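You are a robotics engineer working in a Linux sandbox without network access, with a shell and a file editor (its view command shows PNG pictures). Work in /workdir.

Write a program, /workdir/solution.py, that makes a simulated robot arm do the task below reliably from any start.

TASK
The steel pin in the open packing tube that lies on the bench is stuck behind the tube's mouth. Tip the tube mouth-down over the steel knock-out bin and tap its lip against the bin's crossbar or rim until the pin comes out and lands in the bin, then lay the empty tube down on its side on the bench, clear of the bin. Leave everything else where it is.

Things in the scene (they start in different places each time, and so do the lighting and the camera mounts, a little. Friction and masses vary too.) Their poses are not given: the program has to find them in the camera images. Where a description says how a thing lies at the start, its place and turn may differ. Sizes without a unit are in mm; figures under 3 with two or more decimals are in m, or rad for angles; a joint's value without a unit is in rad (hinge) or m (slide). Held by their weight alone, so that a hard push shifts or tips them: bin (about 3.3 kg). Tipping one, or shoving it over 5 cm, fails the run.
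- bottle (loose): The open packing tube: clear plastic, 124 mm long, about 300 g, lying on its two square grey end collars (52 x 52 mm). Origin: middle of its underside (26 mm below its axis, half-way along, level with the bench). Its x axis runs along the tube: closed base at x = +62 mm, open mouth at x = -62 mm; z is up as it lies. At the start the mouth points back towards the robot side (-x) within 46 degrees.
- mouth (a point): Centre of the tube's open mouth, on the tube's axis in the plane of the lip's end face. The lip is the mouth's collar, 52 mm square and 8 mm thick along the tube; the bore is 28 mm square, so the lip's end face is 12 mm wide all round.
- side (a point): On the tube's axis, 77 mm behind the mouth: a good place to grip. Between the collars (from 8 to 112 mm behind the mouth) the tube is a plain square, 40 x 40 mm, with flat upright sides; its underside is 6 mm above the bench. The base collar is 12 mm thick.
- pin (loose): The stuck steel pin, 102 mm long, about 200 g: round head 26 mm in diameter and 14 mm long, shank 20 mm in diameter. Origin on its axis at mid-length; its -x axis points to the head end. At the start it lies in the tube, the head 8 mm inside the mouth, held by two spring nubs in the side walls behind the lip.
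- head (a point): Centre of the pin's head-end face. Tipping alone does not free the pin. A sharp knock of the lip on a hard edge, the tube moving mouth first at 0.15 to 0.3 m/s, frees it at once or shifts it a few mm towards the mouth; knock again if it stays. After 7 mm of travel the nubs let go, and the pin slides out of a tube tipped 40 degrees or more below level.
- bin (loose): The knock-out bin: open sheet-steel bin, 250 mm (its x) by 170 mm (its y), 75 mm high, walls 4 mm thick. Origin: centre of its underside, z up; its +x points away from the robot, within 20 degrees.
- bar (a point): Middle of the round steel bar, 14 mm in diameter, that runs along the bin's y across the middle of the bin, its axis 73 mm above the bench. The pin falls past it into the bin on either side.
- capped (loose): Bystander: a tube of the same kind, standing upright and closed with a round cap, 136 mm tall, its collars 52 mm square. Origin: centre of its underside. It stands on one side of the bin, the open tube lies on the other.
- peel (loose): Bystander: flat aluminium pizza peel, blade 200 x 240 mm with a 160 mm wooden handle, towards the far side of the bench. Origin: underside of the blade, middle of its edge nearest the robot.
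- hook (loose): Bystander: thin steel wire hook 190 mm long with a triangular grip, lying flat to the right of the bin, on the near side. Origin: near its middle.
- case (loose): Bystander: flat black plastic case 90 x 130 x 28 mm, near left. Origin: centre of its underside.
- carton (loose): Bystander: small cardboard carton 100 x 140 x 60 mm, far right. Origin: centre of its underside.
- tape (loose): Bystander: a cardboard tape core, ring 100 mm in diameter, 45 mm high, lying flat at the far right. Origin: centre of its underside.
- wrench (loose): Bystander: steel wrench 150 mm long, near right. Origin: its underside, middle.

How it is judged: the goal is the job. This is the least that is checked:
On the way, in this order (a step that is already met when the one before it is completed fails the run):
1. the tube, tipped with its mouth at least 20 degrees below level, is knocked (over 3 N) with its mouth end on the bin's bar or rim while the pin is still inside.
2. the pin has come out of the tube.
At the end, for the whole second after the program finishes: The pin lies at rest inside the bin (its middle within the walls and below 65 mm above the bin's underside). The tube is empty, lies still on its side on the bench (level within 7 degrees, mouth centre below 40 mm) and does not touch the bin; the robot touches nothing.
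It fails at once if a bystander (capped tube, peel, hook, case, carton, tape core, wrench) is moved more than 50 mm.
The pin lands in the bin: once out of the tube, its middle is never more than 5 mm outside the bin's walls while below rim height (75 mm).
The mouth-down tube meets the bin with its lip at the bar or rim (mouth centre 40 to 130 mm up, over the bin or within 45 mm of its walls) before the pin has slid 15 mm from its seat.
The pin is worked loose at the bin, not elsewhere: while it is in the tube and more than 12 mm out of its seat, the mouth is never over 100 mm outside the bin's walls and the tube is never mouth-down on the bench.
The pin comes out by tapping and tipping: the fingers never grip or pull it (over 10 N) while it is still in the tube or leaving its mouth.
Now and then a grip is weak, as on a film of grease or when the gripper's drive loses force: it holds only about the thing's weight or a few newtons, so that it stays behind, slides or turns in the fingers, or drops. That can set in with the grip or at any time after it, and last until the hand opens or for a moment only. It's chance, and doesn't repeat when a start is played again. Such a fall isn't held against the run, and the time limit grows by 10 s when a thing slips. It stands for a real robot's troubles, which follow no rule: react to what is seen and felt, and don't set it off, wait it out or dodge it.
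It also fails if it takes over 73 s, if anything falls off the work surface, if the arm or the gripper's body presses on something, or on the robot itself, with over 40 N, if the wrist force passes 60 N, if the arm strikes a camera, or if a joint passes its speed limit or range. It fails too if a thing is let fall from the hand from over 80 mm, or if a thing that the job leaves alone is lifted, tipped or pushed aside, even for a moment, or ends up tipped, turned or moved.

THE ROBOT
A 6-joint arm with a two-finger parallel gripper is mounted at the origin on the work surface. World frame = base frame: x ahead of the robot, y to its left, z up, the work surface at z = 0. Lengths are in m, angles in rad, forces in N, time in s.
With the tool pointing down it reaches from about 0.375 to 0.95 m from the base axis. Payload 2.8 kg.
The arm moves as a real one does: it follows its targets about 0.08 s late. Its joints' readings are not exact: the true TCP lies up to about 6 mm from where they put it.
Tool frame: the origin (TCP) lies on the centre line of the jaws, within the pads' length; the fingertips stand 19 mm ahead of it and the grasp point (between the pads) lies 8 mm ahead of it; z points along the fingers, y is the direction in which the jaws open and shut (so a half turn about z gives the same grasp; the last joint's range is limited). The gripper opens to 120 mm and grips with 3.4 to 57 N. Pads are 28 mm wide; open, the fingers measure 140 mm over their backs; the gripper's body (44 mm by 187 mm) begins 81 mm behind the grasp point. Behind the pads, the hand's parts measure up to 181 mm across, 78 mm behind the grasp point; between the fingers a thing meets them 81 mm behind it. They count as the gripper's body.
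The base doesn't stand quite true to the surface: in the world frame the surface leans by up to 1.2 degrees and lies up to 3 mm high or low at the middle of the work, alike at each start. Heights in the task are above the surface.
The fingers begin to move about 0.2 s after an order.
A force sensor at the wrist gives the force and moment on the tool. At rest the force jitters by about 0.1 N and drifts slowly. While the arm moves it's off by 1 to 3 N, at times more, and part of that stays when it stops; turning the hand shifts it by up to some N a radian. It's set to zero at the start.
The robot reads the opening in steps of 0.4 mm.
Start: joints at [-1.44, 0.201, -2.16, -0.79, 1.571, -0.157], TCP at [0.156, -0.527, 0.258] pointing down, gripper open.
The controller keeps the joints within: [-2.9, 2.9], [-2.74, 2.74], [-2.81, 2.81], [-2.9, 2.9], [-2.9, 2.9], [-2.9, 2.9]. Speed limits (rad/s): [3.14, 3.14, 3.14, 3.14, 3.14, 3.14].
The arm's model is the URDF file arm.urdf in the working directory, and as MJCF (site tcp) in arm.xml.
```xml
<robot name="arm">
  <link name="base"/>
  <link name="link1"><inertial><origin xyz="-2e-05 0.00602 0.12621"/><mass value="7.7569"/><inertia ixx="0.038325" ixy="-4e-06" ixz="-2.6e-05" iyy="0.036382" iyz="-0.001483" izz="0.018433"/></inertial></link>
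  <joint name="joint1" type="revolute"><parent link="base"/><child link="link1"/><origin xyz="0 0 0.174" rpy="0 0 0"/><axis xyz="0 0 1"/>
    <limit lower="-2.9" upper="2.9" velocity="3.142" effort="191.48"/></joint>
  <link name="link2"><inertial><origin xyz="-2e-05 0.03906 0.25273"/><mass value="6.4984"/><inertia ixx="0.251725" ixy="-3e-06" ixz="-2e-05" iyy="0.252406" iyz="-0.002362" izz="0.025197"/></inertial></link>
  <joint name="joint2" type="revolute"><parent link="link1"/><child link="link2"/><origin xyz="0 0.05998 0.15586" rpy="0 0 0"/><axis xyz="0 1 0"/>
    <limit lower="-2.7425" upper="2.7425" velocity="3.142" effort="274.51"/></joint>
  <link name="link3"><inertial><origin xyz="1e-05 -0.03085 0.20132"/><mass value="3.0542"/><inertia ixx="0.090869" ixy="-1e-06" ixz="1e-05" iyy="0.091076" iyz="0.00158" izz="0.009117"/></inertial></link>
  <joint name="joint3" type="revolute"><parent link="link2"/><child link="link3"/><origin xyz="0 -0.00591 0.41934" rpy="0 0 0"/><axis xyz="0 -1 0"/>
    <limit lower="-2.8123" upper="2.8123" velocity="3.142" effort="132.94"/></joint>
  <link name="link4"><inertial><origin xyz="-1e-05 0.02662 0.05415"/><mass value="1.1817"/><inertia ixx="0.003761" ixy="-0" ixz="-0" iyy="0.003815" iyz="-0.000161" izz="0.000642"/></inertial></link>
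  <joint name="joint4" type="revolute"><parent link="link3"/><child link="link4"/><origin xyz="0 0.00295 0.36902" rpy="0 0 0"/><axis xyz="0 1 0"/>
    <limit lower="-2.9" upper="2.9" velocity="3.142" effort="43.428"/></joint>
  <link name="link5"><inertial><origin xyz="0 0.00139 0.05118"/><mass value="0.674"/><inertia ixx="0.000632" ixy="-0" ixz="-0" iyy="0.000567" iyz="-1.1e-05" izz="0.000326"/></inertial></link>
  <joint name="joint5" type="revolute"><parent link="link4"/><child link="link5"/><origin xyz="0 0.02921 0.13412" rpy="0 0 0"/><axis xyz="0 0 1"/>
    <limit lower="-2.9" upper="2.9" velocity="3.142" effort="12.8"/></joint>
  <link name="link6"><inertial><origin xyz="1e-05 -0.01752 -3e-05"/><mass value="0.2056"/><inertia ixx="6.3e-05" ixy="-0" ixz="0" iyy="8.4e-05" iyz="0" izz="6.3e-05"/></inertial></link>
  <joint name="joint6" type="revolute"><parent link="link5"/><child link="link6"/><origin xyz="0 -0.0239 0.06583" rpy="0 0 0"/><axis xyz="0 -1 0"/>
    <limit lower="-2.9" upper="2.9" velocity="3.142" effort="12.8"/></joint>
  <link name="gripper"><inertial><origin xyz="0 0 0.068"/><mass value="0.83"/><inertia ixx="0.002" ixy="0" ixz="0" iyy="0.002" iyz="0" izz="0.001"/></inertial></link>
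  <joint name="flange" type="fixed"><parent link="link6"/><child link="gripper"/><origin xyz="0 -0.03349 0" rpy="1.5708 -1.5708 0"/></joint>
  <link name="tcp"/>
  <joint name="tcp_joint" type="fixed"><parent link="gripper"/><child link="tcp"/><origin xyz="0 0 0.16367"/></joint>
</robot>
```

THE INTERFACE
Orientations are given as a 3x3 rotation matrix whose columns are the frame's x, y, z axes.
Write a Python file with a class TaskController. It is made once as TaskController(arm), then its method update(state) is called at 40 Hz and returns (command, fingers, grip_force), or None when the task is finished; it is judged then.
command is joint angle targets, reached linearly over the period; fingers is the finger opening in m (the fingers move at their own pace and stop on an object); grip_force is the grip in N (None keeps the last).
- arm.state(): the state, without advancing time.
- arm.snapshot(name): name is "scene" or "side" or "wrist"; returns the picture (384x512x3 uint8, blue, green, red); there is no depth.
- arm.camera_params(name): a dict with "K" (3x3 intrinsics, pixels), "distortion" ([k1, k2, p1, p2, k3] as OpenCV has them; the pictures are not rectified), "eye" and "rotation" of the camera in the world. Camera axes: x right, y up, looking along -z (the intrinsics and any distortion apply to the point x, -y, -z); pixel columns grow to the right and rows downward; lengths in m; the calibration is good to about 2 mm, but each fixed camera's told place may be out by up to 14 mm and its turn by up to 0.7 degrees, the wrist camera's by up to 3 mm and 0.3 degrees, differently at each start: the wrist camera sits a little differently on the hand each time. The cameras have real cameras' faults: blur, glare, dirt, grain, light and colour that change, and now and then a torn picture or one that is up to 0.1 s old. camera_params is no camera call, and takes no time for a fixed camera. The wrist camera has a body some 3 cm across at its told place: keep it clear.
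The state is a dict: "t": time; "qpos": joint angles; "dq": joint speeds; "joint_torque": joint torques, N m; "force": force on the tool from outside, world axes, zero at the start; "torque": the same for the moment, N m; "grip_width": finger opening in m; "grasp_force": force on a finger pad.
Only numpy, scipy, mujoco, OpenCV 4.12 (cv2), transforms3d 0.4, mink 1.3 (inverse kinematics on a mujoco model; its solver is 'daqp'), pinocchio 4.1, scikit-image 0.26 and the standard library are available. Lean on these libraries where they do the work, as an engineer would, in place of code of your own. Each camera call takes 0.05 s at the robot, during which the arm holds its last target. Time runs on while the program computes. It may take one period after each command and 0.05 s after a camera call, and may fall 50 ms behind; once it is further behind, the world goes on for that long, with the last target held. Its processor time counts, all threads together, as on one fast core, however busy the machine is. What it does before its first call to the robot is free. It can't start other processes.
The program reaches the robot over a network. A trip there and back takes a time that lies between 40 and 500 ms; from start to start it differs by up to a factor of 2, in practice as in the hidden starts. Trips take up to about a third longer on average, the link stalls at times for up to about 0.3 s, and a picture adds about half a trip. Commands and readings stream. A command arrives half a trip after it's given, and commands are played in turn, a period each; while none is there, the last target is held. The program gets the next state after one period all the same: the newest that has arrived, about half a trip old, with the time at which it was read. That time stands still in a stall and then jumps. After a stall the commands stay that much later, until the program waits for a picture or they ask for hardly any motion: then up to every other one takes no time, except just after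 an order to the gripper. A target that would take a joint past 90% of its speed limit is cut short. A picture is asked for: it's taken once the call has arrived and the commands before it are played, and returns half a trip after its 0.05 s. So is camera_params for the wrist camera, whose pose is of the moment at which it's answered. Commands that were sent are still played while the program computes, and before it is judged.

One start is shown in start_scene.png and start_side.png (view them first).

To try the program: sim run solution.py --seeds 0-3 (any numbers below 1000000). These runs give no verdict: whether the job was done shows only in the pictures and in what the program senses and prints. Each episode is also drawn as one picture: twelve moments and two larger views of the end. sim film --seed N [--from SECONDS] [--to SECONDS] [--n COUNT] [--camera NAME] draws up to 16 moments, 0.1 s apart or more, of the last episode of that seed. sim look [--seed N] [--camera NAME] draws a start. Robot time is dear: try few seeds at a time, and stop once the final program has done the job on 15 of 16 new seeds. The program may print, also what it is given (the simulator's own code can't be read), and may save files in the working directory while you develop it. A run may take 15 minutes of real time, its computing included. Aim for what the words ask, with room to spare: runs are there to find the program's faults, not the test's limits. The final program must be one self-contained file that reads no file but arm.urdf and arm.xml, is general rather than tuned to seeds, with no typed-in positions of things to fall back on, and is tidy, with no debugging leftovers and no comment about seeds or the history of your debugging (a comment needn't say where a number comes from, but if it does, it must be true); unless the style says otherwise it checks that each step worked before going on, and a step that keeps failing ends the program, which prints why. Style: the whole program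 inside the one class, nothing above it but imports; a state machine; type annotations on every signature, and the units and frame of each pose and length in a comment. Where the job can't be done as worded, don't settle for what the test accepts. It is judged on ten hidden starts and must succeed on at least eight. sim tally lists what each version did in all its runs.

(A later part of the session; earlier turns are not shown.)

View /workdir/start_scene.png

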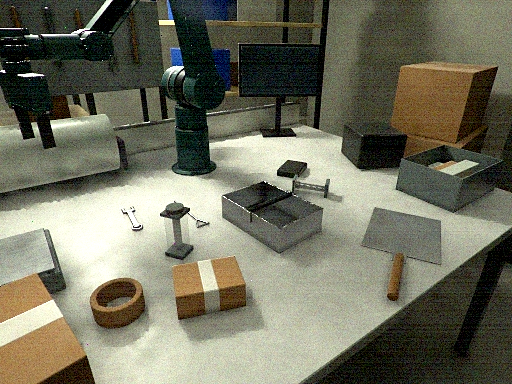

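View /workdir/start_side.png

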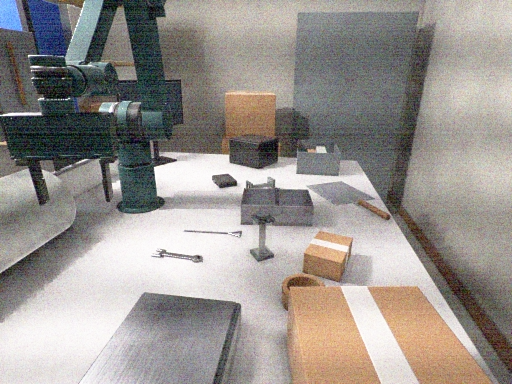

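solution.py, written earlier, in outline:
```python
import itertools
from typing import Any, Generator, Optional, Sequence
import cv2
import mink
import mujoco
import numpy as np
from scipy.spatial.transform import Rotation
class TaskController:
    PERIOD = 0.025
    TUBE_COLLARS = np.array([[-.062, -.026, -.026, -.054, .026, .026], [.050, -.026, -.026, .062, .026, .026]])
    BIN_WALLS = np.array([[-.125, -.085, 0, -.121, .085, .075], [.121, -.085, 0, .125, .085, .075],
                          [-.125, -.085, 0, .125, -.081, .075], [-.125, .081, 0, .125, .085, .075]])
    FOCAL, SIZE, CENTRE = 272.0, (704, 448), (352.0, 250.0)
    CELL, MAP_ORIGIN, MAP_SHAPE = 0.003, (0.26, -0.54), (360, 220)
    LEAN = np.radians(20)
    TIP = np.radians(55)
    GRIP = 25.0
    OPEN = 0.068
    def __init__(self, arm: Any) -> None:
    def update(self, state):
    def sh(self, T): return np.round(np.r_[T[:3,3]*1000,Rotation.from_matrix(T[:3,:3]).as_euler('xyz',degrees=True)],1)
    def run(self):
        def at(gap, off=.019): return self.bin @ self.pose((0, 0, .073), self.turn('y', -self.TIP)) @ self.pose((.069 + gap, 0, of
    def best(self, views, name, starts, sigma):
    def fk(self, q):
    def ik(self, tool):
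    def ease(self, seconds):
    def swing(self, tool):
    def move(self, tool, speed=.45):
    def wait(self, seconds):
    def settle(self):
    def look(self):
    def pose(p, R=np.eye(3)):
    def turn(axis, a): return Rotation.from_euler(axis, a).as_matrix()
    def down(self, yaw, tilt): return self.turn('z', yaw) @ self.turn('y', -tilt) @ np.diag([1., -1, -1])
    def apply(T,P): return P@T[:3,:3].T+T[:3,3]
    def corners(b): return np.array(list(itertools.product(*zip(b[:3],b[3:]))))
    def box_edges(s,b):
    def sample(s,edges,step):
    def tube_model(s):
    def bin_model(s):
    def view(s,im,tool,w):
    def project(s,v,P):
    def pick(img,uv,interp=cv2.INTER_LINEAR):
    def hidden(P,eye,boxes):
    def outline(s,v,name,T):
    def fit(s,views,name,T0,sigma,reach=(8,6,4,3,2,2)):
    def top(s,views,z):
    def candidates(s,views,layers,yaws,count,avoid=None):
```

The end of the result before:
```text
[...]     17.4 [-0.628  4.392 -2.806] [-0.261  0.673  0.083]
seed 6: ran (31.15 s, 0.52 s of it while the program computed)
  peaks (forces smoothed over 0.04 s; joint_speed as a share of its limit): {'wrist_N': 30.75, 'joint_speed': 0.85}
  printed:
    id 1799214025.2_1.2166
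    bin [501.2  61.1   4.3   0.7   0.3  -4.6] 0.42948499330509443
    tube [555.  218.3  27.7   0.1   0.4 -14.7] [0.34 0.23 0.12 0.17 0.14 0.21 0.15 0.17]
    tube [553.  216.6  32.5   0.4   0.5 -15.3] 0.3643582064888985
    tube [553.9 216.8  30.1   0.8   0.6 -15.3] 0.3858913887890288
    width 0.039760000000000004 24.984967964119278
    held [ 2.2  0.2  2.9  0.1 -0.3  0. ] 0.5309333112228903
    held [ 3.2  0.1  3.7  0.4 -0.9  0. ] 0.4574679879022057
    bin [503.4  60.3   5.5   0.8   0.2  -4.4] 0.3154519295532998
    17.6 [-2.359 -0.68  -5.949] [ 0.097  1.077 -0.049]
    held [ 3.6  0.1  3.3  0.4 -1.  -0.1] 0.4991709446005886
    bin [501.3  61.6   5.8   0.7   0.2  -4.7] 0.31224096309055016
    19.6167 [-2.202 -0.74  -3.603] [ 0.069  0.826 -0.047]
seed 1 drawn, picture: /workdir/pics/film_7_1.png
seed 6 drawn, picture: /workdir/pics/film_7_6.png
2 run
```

```bash
cd /workdir; cat > dev/show.py <<'E'
import sys,pickle,glob,cv2,numpy as np
sys.path.insert(0,'.')
from solution import TaskController as C
class Arm:
    def __init__(s):
        r,l=pickle.load(open(sorted(glob.glob('data/s_*'))[0],'rb')); s.r=r[2]
    def camera_params(s,n): return s.r['cp']
    def state(s): return dict(qpos=s.r['q'],t=0,dq=np.zeros(6),force=np.zeros(3),torque=np.zeros(3),grip_width=.12,grasp_force=0)
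c=C(Arm())
def load(i): return pickle.load(open(glob.glob(f'data/r_*{i}*')[0],'rb'))
def draw(p,items,z=1.4):
    v=c.view(p['im'],p['tool'],p['w'])
    im=cv2.resize(cv2.remap(p['im'],*c.maps,cv2.INTER_LINEAR),None,fx=z,fy=z,interpolation=cv2.INTER_CUBIC)
    for name,T in items:
        for q in c.outline(v,name,T)[1]: cv2.circle(im,tuple(np.rint((q+.5)*z-.5).astype(int)),1 if z>1.3 else 0,(0,255,0) if name=='bin' else (0,0,255),-1)
    return im[int(40*z):int(400*z),int(120*z):int(584*z)].copy()
def sheet(ims,n,f='m.png'):
    ims=ims+[ims[0]*0]*(-len(ims)%n); cv2.imwrite(f,np.vstack([np.hstack(ims[i:i+n]) for i in range(0,len(ims),n)]))
if __name__=='__main__':
    d=load(sys.argv[1]); a=int(sys.argv[2]); b=int(sys.argv[3]) if len(sys.argv)>3 else 99; ims=[]
    for i,p in list(enumerate(d['pics']))[a:b]:
        it={}
        for ns,name,T,s,k in d['fits']:
            if i in ns and s>it.get(name,(0,0))[1]: it[name]=(T,s)
        im=draw(p,[(n,x[0]) for n,x in it.items()]); cv2.putText(im,f"{i} t={p['t']:.1f}",(5,20),0,.6,(255,0,0),2); ims.append(im)
    sheet(ims,3)
E
python dev/show.py 25.1_1.2189 3; cat > dev/knock.py <<'E'
import sys; sys.path.insert(0,'dev')
from show import *
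np.set_printoptions(precision=2,suppress=True,linewidth=170)
d=load(sys.argv[1]);t0,t1=map(float,sys.argv[2:4]);p0=None
for st,q,f,ph in d['log']:
    if t0<=st['t']<=t1:
        p=c.fk(st['qpos'])[:3,3]; p0=p if p0 is None else p0
        v=(c.fk(st['qpos']+st['dq']*1e-3)[:3,3]-p)*1e3
        print(f"{st['t']:.3f} {ph} cmd {np.linalg.norm(c.fk(q)[:3,3]-p0)*1e3:6.1f} pos {np.linalg.norm(p-p0)*1e3:6.1f} v {np.linalg.norm(v):.3f}",st['force'],st['torque'],round(st['grip_width'],4),round(st['grasp_force'],1))
E
python dev/knock.py 25.1_1.2189 15.7 17.4;python dev/knock.py 25.2_1.2166 17.6 18.8
```

View /workdir/m.png

View /workdir/pics/film_7_6.png

```text
15.708  cmd    0.3 pos    0.0 v 0.001 [-1.46  4.09 -4.45] [-0.37  0.99  0.08] 0.0398 24.9
15.742  cmd    0.3 pos    0.0 v 0.001 [-1.31  4.17 -4.43] [-0.37  0.99  0.08] 0.0398 24.9
15.758  cmd    2.1 pos    0.0 v 0.001 [-1.3   4.14 -4.48] [-0.37  0.98  0.08] 0.0398 24.9
15.775  cmd    4.5 pos    0.0 v 0.001 [-1.21  4.11 -4.54] [-0.37  0.99  0.09] 0.0398 24.9
15.800  cmd    8.3 pos    0.0 v 0.000 [-1.22  4.05 -4.5 ] [-0.37  0.99  0.09] 0.0398 24.9
15.842  cmd   13.2 pos    0.1 v 0.001 [-1.31  3.96 -4.4 ] [-0.37  0.99  0.09] 0.0398 24.9
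15.858  cmd   19.2 pos    0.1 v 0.000 [-1.41  4.11 -4.39] [-0.37  0.98  0.08] 0.0398 24.9
15.867  cmd   25.2 pos    0.1 v 0.000 [-1.33  3.92 -4.41] [-0.38  0.97  0.08] 0.0398 24.9
15.892  cmd   31.2 pos    0.1 v 0.001 [-1.35  4.06 -4.51] [-0.37  0.99  0.08] 0.0398 24.9
15.942  cmd   37.2 pos    0.1 v 0.013 [-0.92  3.65 -6.09] [-0.43  1.17  0.09] 0.0398 24.9
15.958  cmd   43.2 pos    0.6 v 0.056 [-1.63  2.47 -6.48] [-0.6   1.32  0.02] 0.0398 24.9
15.983  cmd   44.7 pos    2.5 v 0.076 [-1.58  2.64 -0.89] [-0.46  0.83  0.  ] 0.0398 24.9
16.008  cmd   44.7 pos    3.5 v 0.035 [ 1.57  4.83 -0.25] [-0.08  0.4   0.14] 0.0398 24.9
16.025  cmd   44.7 pos    3.1 v 0.074 [ 1.58  6.29 -0.56] [-0.03  0.36  0.15] 0.0398 24.9
16.050  cmd   44.6 pos    2.0 v 0.154 [ 0.3   4.89 -2.01] [-0.15  0.55  0.13] 0.0398 24.9
16.075  cmd   44.1 pos    5.3 v 0.209 [-1.69  2.99 -3.19] [-0.29  0.7   0.07] 0.0398 24.9
16.100  cmd   42.9 pos   10.9 v 0.251 [-2.14  2.93 -3.56] [-0.35  0.76  0.05] 0.0398 24.9
16.142  cmd   40.8 pos   22.1 v 0.277 [-3.02  3.82 -4.79] [-0.4   1.02  0.08] 0.0398 24.9
16.158  cmd   37.9 pos   26.7 v 0.272 [-2.47  6.18 -3.51] [-0.41  1.08  0.08] 0.0398 24.9
16.183  cmd   34.2 pos   33.5 v 0.279 [-4.34  5.75 -3.35] [-0.37  1.    0.11] 0.0398 24.9
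16.208  cmd   29.9 pos   39.1 v 0.053 [-0.07  6.29 -2.5 ] [-0.52 -0.78  0.36] 0.0401 24.8
16.233  cmd   25.1 pos   39.2 v 0.016 [2.85 7.39 6.08] [ 0.43 -1.05  0.26] 0.0401 24.9
16.267  cmd   20.3 pos   39.3 v 0.013 [4.06 6.53 4.17] [ 0.19 -0.99  0.08] 0.0401 24.9
16.292  cmd   15.6 pos   39.3 v 0.008 [3.92 6.67 4.88] [ 0.22 -1.06  0.14] 0.0401 24.9
16.308  cmd   11.3 pos   39.2 v 0.011 [3.89 7.27 2.21] [ 0.39 -0.62  0.16] 0.0401 24.9
16.333  cmd    7.6 pos   39.2 v 0.014 [3.43 6.16 1.23] [ 0.2  -0.59  0.1 ] 0.0401 24.9
16.358  cmd    4.7 pos   39.0 v 0.021 [ 1.52  6.53 -1.42] [ 0.1  -0.09  0.16] 0.0401 24.9
16.383  cmd    2.7 pos   38.6 v 0.049 [ 0.2   5.38 -3.6 ] [-0.13  0.61  0.12] 0.0401 24.9
16.400  cmd    1.5 pos   38.0 v 0.057 [-1.02  3.83 -4.44] [-0.45  0.82  0.01] 0.0401 24.9
16.425  cmd    1.1 pos   36.2 v 0.109 [-1.62  2.4  -5.76] [-0.57  1.02 -0.02] 0.0401 24.9
16.450  cmd    1.1 pos   32.6 v 0.179 [-2.13  4.31 -5.75] [-0.41  0.99  0.07] 0.0401 24.9
16.492  cmd    1.1 pos   23.8 v 0.227 [-1.79  4.69 -3.44] [-0.2   0.74  0.13] 0.0401 24.9
16.517  cmd    1.1 pos   18.3 v 0.215 [-2.24  4.07 -1.84] [-0.24  0.67  0.09] 0.0401 24.9
16.542  cmd    1.1 pos   13.2 v 0.195 [-0.64  4.   -2.78] [-0.18  0.52  0.09] 0.0401 24.9
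16.567  cmd    1.1 pos    8.8 v 0.161 [-0.38  4.38 -2.26] [-0.27  0.46  0.02] 0.0401 24.9
16.592  cmd    1.1 pos    5.3 v 0.133 [-0.03  5.42 -1.61] [-0.2   0.47  0.08] 0.0401 24.9
16.617  cmd    1.1 pos    3.0 v 0.076 [1.09 4.54 0.28] [-0.16  0.38  0.09] 0.0401 24.9
16.642  cmd    1.1 pos    2.2 v 0.021 [ 0.61  4.68 -0.82] [-0.15  0.46  0.1 ] 0.0401 24.9
16.650  cmd    1.1 pos    2.1 v 0.011 [ 0.04  4.62 -1.3 ] [-0.2   0.51  0.09] 0.0401 24.9
16.675  cmd    1.1 pos    1.9 v 0.010 [-0.32  4.28 -1.83] [-0.27  0.56  0.06] 0.0401 24.9
16.708  cmd    1.1 pos    2.1 v 0.016 [-0.39  4.52 -2.39] [-0.23  0.56  0.08] 0.0401 24.9
16.733  cmd    1.1 pos    2.3 v 0.018 [-0.19  5.02 -2.39] [-0.23  0.56  0.07] 0.0401 24.9
16.767  cmd    1.1 pos    2.7 v 0.014 [-0.33  4.4  -2.69] [-0.25  0.6   0.08] 0.0401 24.9
16.792  cmd    1.1 pos    2.9 v 0.005 [-0.48  4.37 -2.91] [-0.27  0.61  0.07] 0.0401 24.9
16.800  cmd    1.1 pos    2.9 v 0.004 [-0.41  4.29 -2.85] [-0.26  0.61  0.06] 0.0401 24.9
16.825  cmd    1.1 pos    2.8 v 0.003 [-0.54  4.37 -2.75] [-0.26  0.63  0.08] 0.0401 24.9
16.867  cmd    1.1 pos    2.8 v 0.004 [-0.28  4.43 -2.69] [-0.24  0.6   0.08] 0.0401 24.9
17.142  cmd    1.1 pos    1.5 v 0.004 [-0.69  4.47 -2.87] [-0.27  0.67  0.08] 0.0401 24.9
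17.167  cmd    1.1 pos    1.4 v 0.003 [-0.6   4.48 -2.79] [-0.26  0.67  0.08] 0.0401 24.9
17.183  cmd    1.1 pos    1.4 v 0.002 [-0.67  4.58 -2.83] [-0.27  0.66  0.08] 0.0401 24.9
17.208  cmd    1.1 pos    1.3 v 0.002 [-0.78  4.66 -2.89] [-0.27  0.67  0.08] 0.0401 24.9
17.233  cmd    1.1 pos    1.3 v 0.003 [-0.6   4.4  -2.79] [-0.28  0.68  0.07] 0.0401 24.9
17.267  cmd    1.1 pos    1.2 v 0.001 [-0.65  4.32 -2.92] [-0.27  0.67  0.09] 0.0401 24.9
17.292  cmd    1.1 pos    1.2 v 0.002 [-0.6   4.34 -2.85] [-0.28  0.67  0.09] 0.0401 24.9
17.317  cmd    1.1 pos    1.2 v 0.001 [-0.61  4.41 -2.82] [-0.28  0.67  0.08] 0.0401 24.9
17.342  cmd    1.1 pos    1.2 v 0.003 [-0.71  4.38 -3.2 ] [-0.24  0.66  0.1 ] 0.0401 24.9
17.367  cmd    1.1 pos    1.1 v 0.002 [-0.53  4.22 -3.05] [-0.26  0.68  0.07] 0.0401 24.9
17.383  cmd    1.1 pos    1.1 v 0.001 [-0.66  4.55 -3.  ] [-0.26  0.68  0.08] 0.0401 24.9
17.400  cmd    1.1 pos    1.1 v 0.001 [-0.63  4.39 -2.81] [-0.26  0.67  0.08] 0.0401 24.9
17.600  cmd    2.4 pos    0.0 v 0.001 [-2.36 -0.68 -5.95] [ 0.1   1.08 -0.05] 0.0398 25.0
17.625  cmd    4.8 pos    0.0 v 0.000 [-2.32 -0.41 -6.08] [ 0.09  1.08 -0.04] 0.0398 25.0
17.658  cmd    8.5 pos    0.0 v 0.001 [-2.36 -0.58 -6.01] [ 0.1   1.07 -0.05] 0.0398 25.0
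17.683  cmd   13.5 pos    0.0 v 0.000 [-2.29 -0.42 -6.11] [ 0.11  1.07 -0.04] 0.0398 25.0
17.708  cmd   19.5 pos    0.0 v 0.001 [-2.26 -0.54 -6.02] [ 0.09  1.07 -0.05] 0.0398 25.0
17.725  cmd   25.5 pos    0.0 v 0.000 [-2.2  -0.59 -6.03] [ 0.09  1.08 -0.06] 0.0398 25.0
17.725  cmd   31.5 pos    0.0 v 0.000 [-2.2  -0.59 -6.03] [ 0.09  1.08 -0.06] 0.0398 25.0
17.725  cmd   37.5 pos    0.0 v 0.000 [-2.2  -0.59 -6.03] [ 0.09  1.08 -0.06] 0.0398 25.0
17.742  cmd   43.5 pos    0.0 v 0.001 [-2.33 -0.66 -5.87] [ 0.1   1.07 -0.04] 0.0398 25.0
17.767  cmd   45.0 pos    0.0 v 0.001 [-2.23 -0.44 -5.88] [ 0.09  1.08 -0.04] 0.0398 25.0
17.792  cmd   45.0 pos    0.0 v 0.001 [-2.28 -0.59 -5.97] [ 0.09  1.08 -0.05] 0.0398 25.0
17.883  cmd   45.0 pos    0.0 v 0.001 [-2.15 -0.54 -5.91] [ 0.1   1.08 -0.04] 0.0398 25.0
17.917  cmd   44.9 pos    0.0 v 0.002 [-2.29 -0.58 -5.8 ] [ 0.12  1.06 -0.03] 0.0398 25.0
17.942  cmd   44.4 pos    0.2 v 0.021 [-1.49 -0.84 -3.84] [ 0.12  0.83 -0.03] 0.0398 25.0
17.967  cmd   43.2 pos    1.3 v 0.069 [ 0.01 -1.59 -2.89] [ 0.04  0.67 -0.07] 0.0398 25.0
17.992  cmd   41.1 pos    3.8 v 0.135 [ 0.3  -0.49 -1.31] [ 0.05  0.55 -0.05] 0.0398 25.0
18.000  cmd   38.2 pos    5.0 v 0.161 [-0.66 -0.92 -1.87] [ 0.07  0.57 -0.04] 0.0398 25.0
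18.025  cmd   34.4 pos    9.8 v 0.223 [-1.42 -0.81 -3.75] [ 0.08  0.75 -0.05] 0.0398 25.0
18.050  cmd   30.1 pos   15.9 v 0.259 [-0.96 -0.19 -3.9 ] [ 0.05  0.89 -0.06] 0.0398 25.0
18.075  cmd   25.4 pos   22.6 v 0.276 [-1.44 -1.86 -4.31] [ 0.08  1.   -0.06] 0.0398 25.0
18.092  cmd   20.6 pos   27.2 v 0.278 [-0.96 -1.06 -6.1 ] [ 0.12  1.08 -0.04] 0.0398 25.0
18.117  cmd   15.9 pos   34.2 v 0.284 [-2.16 -2.25 -5.26] [ 0.1   1.04 -0.04] 0.0398 25.0
18.142  cmd   11.6 pos   40.9 v 0.058 [ 7.6  -1.95 -2.97] [-0.29 -3.54  0.01] 0.0398 25.0
18.167  cmd    7.9 pos   41.1 v 0.014 [ 1.97 -1.92  9.03] [-0.07 -1.55 -0.01] 0.0398 25.0
18.208  cmd    5.0 pos   41.2 v 0.010 [ 3.98 -1.59  7.37] [-0.21 -1.71 -0.06] 0.0398 25.0
18.233  cmd    3.0 pos   41.2 v 0.008 [ 3.89 -1.44  6.76] [-0.22 -1.57 -0.07] 0.0398 25.0
18.258  cmd    1.8 pos   41.2 v 0.008 [ 3.89 -1.41  1.14] [-0.1  -0.93 -0.04] 0.0398 25.0
18.283  cmd    1.4 pos   41.1 v 0.005 [ 3.43 -1.16  1.78] [-0.05 -1.16 -0.03] 0.0398 25.0
18.308  cmd    1.3 pos   40.9 v 0.011 [ 1.22 -1.44 -2.69] [-0.03 -0.12 -0.05] 0.0398 25.0
18.333  cmd    1.3 pos   40.5 v 0.038 [-2.58 -1.87 -6.78] [ 0.03  0.94 -0.08] 0.0398 25.0
18.358  cmd    1.3 pos   38.8 v 0.117 [-3.9  -1.08 -7.11] [ 0.12  1.15 -0.06] 0.0398 25.0
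18.383  cmd    1.3 pos   35.6 v 0.113 [-2.6  -0.95 -1.63] [ 0.11  0.6  -0.03] 0.0398 25.0
18.408  cmd    1.3 pos   33.7 v 0.051 [-2.29  0.01 -2.53] [ 0.14  0.71 -0.02] 0.0398 25.0
18.433  cmd    1.3 pos   32.4 v 0.078 [-3.47 -1.05 -6.55] [ 0.05  1.18 -0.09] 0.0398 25.0
18.433  cmd    1.3 pos   32.4 v 0.078 [-3.47 -1.05 -6.55] [ 0.05  1.18 -0.09] 0.0398 25.0
18.442  cmd    1.3 pos   31.7 v 0.102 [-3.2  -1.48 -7.62] [ 0.02  1.18 -0.11] 0.0398 25.0
18.467  cmd    1.3 pos   28.1 v 0.185 [-2.45 -0.08 -8.08] [ 0.03  1.12 -0.1 ] 0.0398 25.0
18.492  cmd    1.3 pos   22.8 v 0.225 [-1.98  0.35 -4.13] [ 0.11  0.84 -0.03] 0.0398 25.0
18.517  cmd    1.3 pos   17.3 v 0.213 [-1.71  1.25 -1.38] [ 0.13  0.68 -0.01] 0.0398 25.0
18.558  cmd    1.3 pos    9.9 v 0.144 [-0.85  0.   -2.67] [ 0.04  0.65 -0.07] 0.0398 25.0
18.583  cmd    1.3 pos    6.9 v 0.101 [-0.14 -0.61 -1.7 ] [ 0.01  0.6  -0.09] 0.0398 25.0
18.608  cmd    1.3 pos    4.9 v 0.057 [-0.59 -0.47 -2.02] [ 0.06  0.62 -0.06] 0.0398 25.0
18.658  cmd    1.3 pos    4.0 v 0.015 [-2.   -0.53 -2.77] [ 0.11  0.74 -0.03] 0.0398 25.0
18.683  cmd    1.3 pos    4.3 v 0.024 [-2.19 -1.26 -3.18] [ 0.07  0.81 -0.06] 0.0398 25.0
18.708  cmd    1.3 pos    4.8 v 0.018 [-1.68 -1.41 -3.54] [ 0.04  0.85 -0.08] 0.0398 25.0
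18.733  cmd    1.3 pos    5.1 v 0.010 [-2.13 -0.88 -3.91] [ 0.06  0.86 -0.07] 0.0398 25.0
18.758  cmd    1.3 pos    5.0 v 0.009 [-2.35 -0.39 -4.08] [ 0.1   0.85 -0.04] 0.0398 25.0
18.783  cmd    1.3 pos    4.8 v 0.013 [-2.29 -0.44 -3.14] [ 0.09  0.83 -0.04] 0.0398 25.0
18.792  cmd    1.3 pos    4.7 v 0.012 [-2.67 -0.37 -2.84] [ 0.08  0.81 -0.05] 0.0398 25.0
18.792  cmd    1.3 pos    4.7 v 0.012 [-2.67 -0.37 -2.84] [ 0.08  0.81 -0.05] 0.0398 25.0
```

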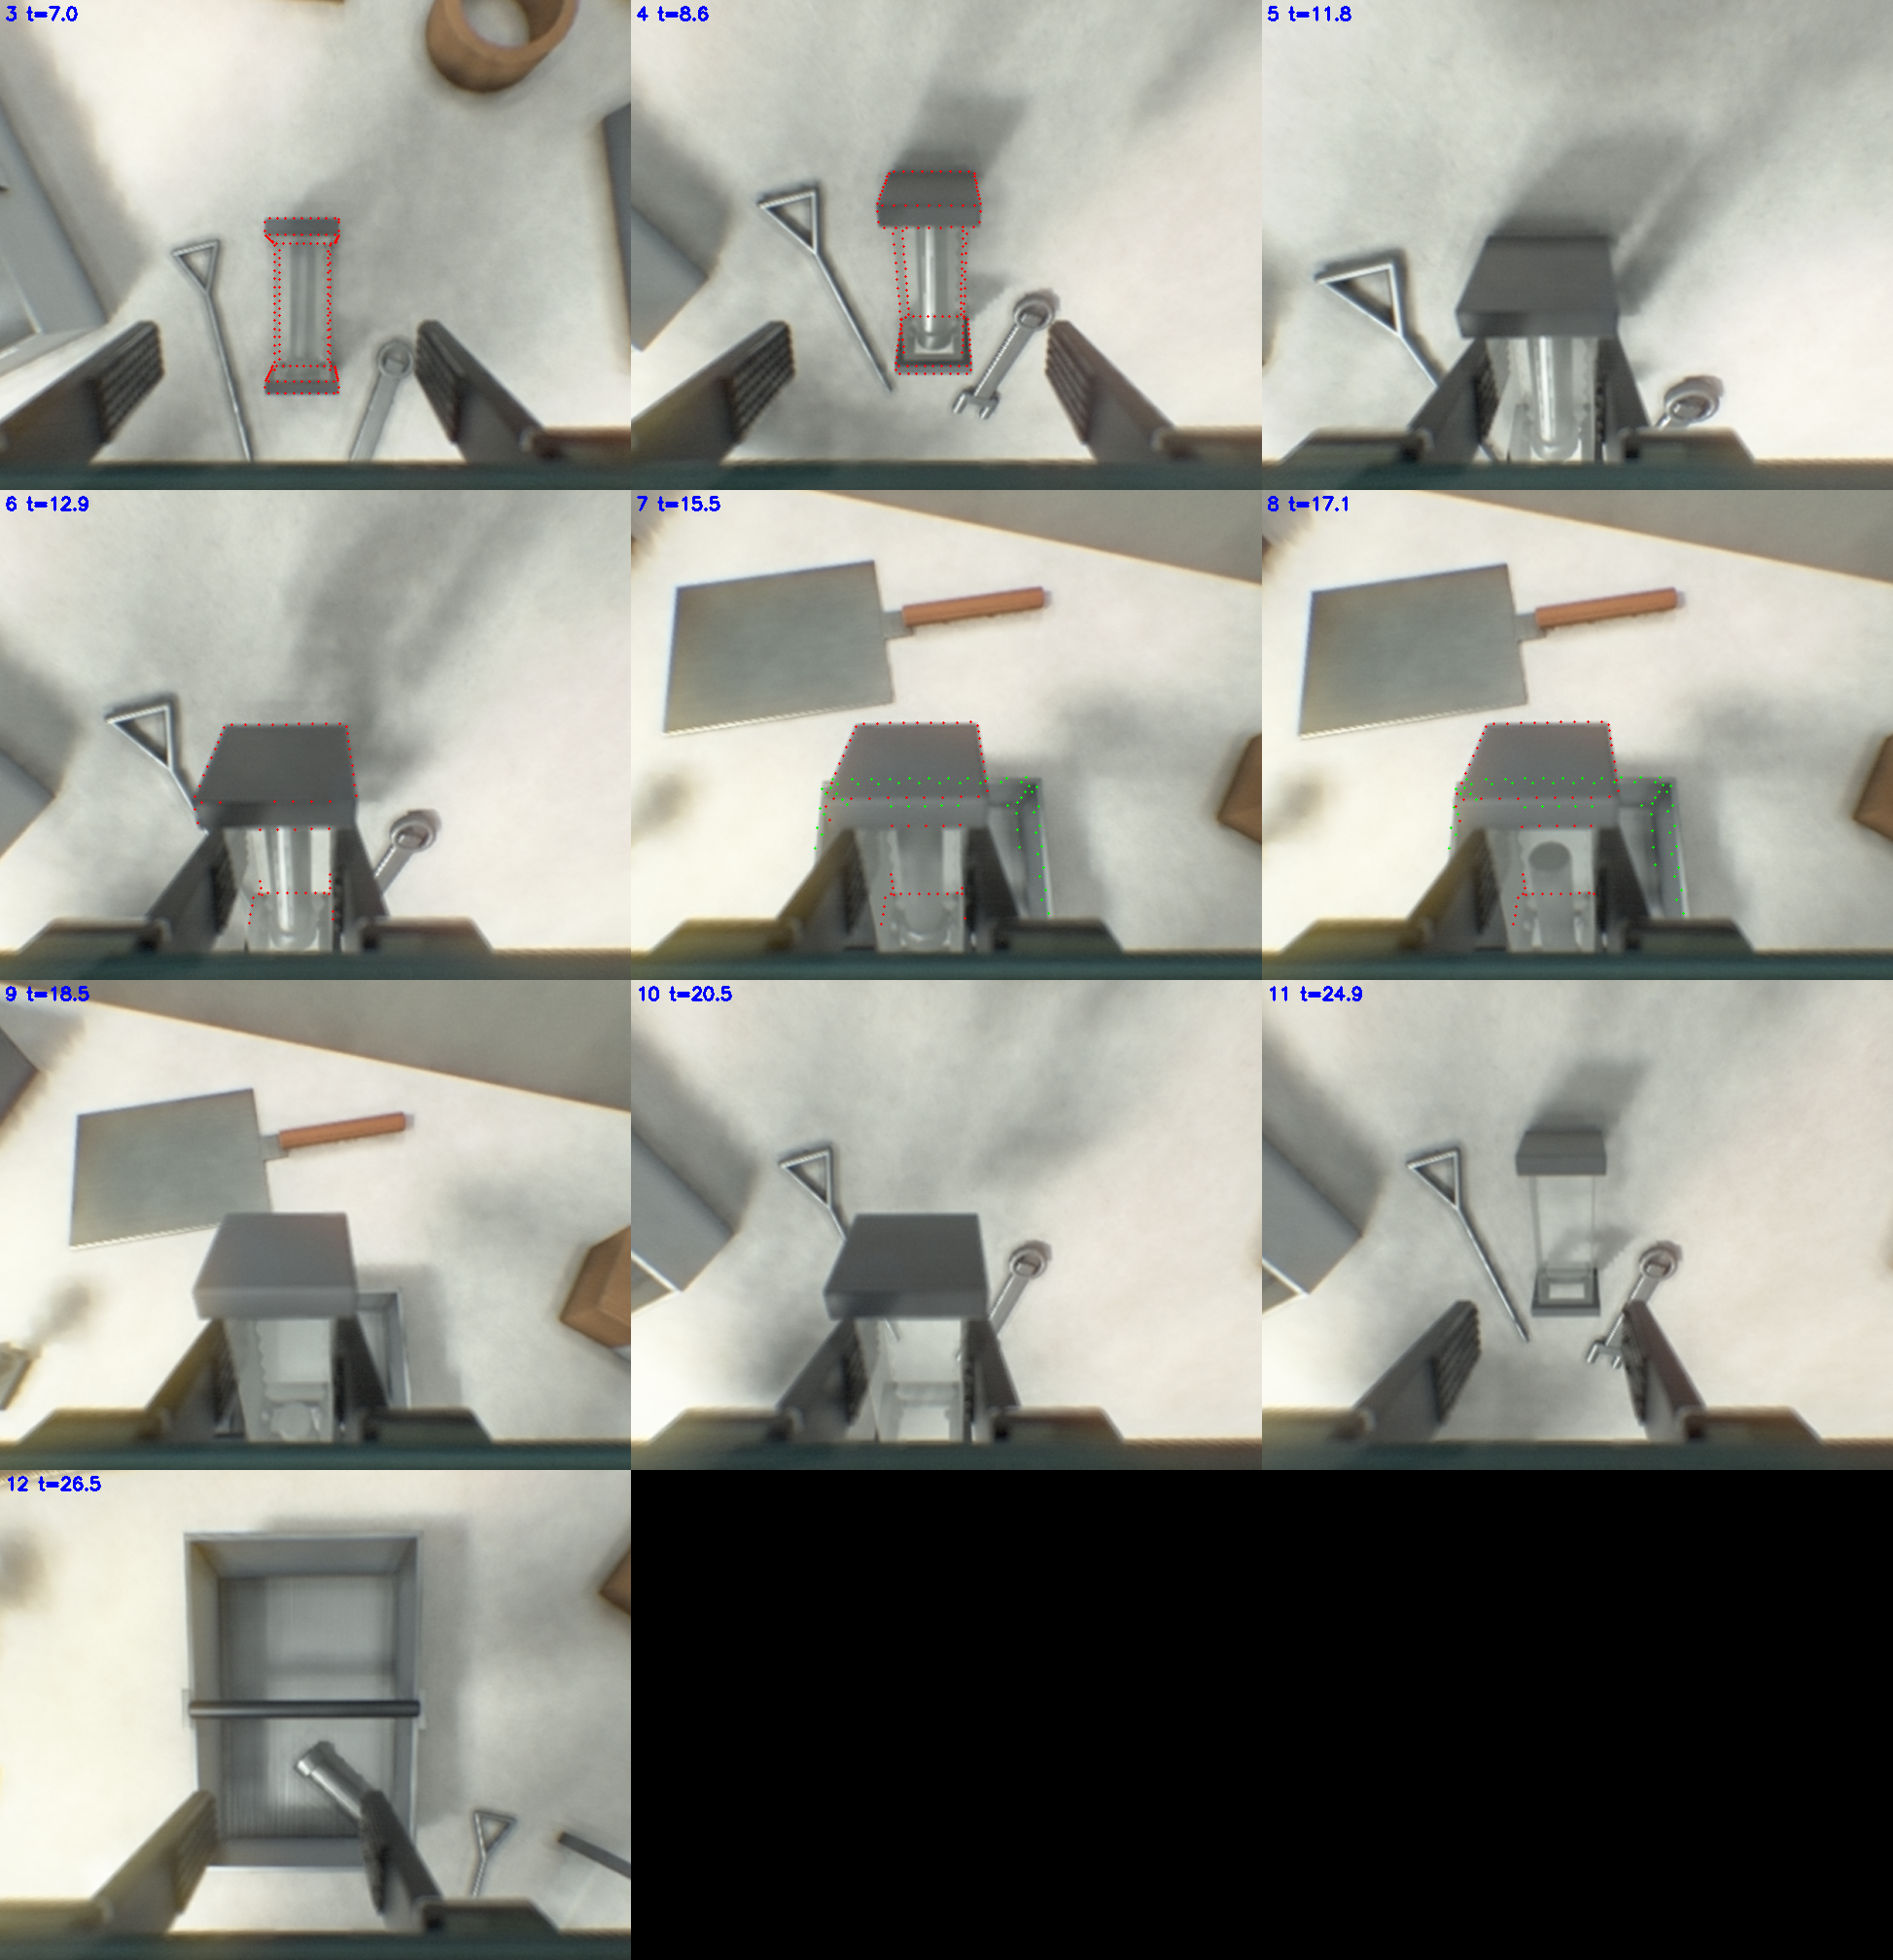

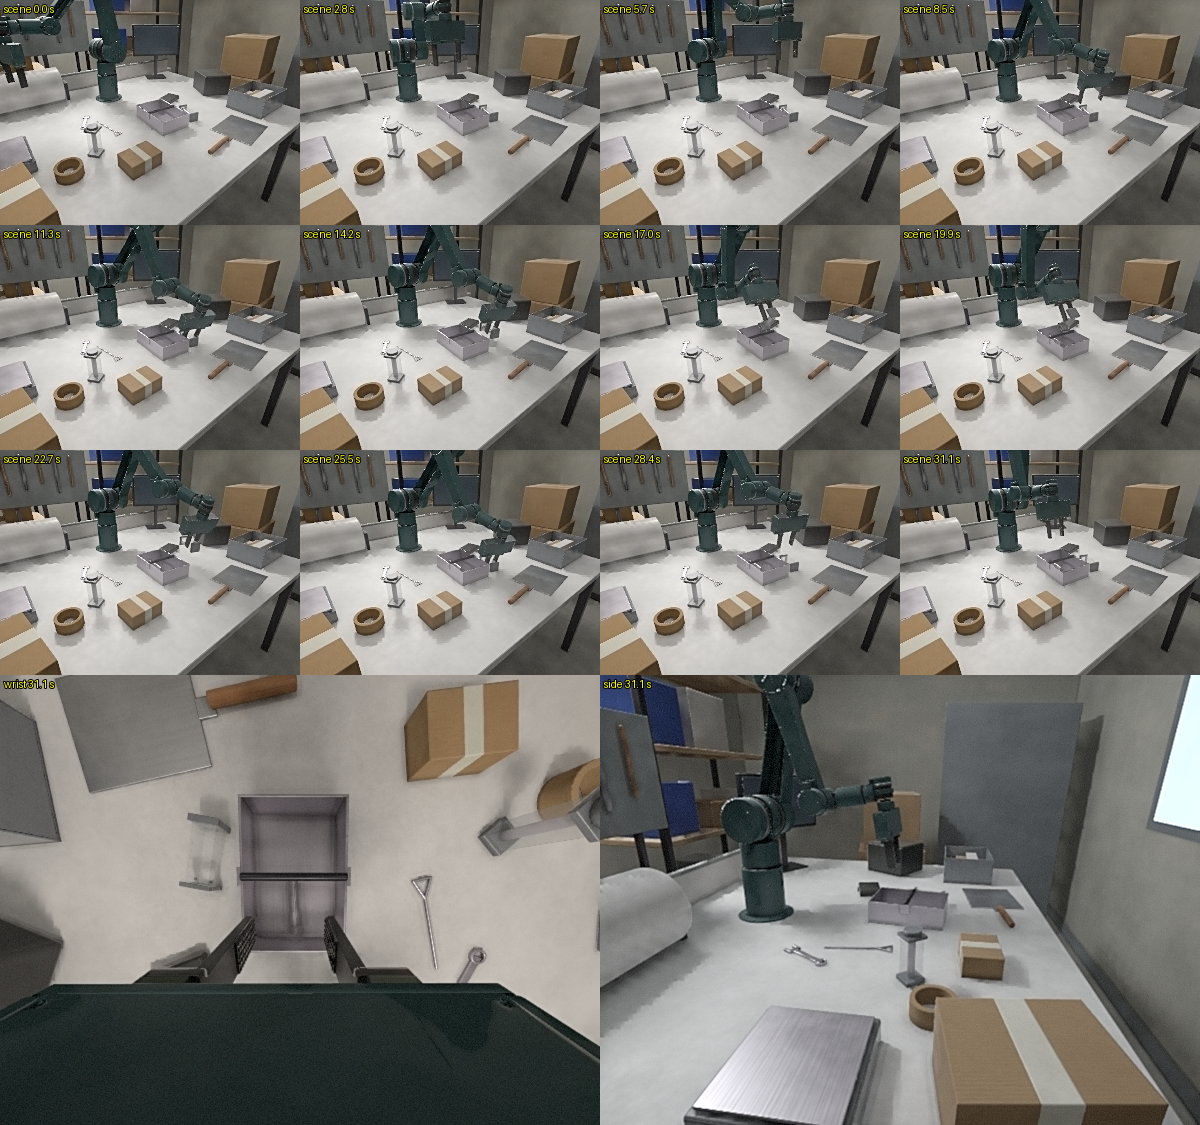

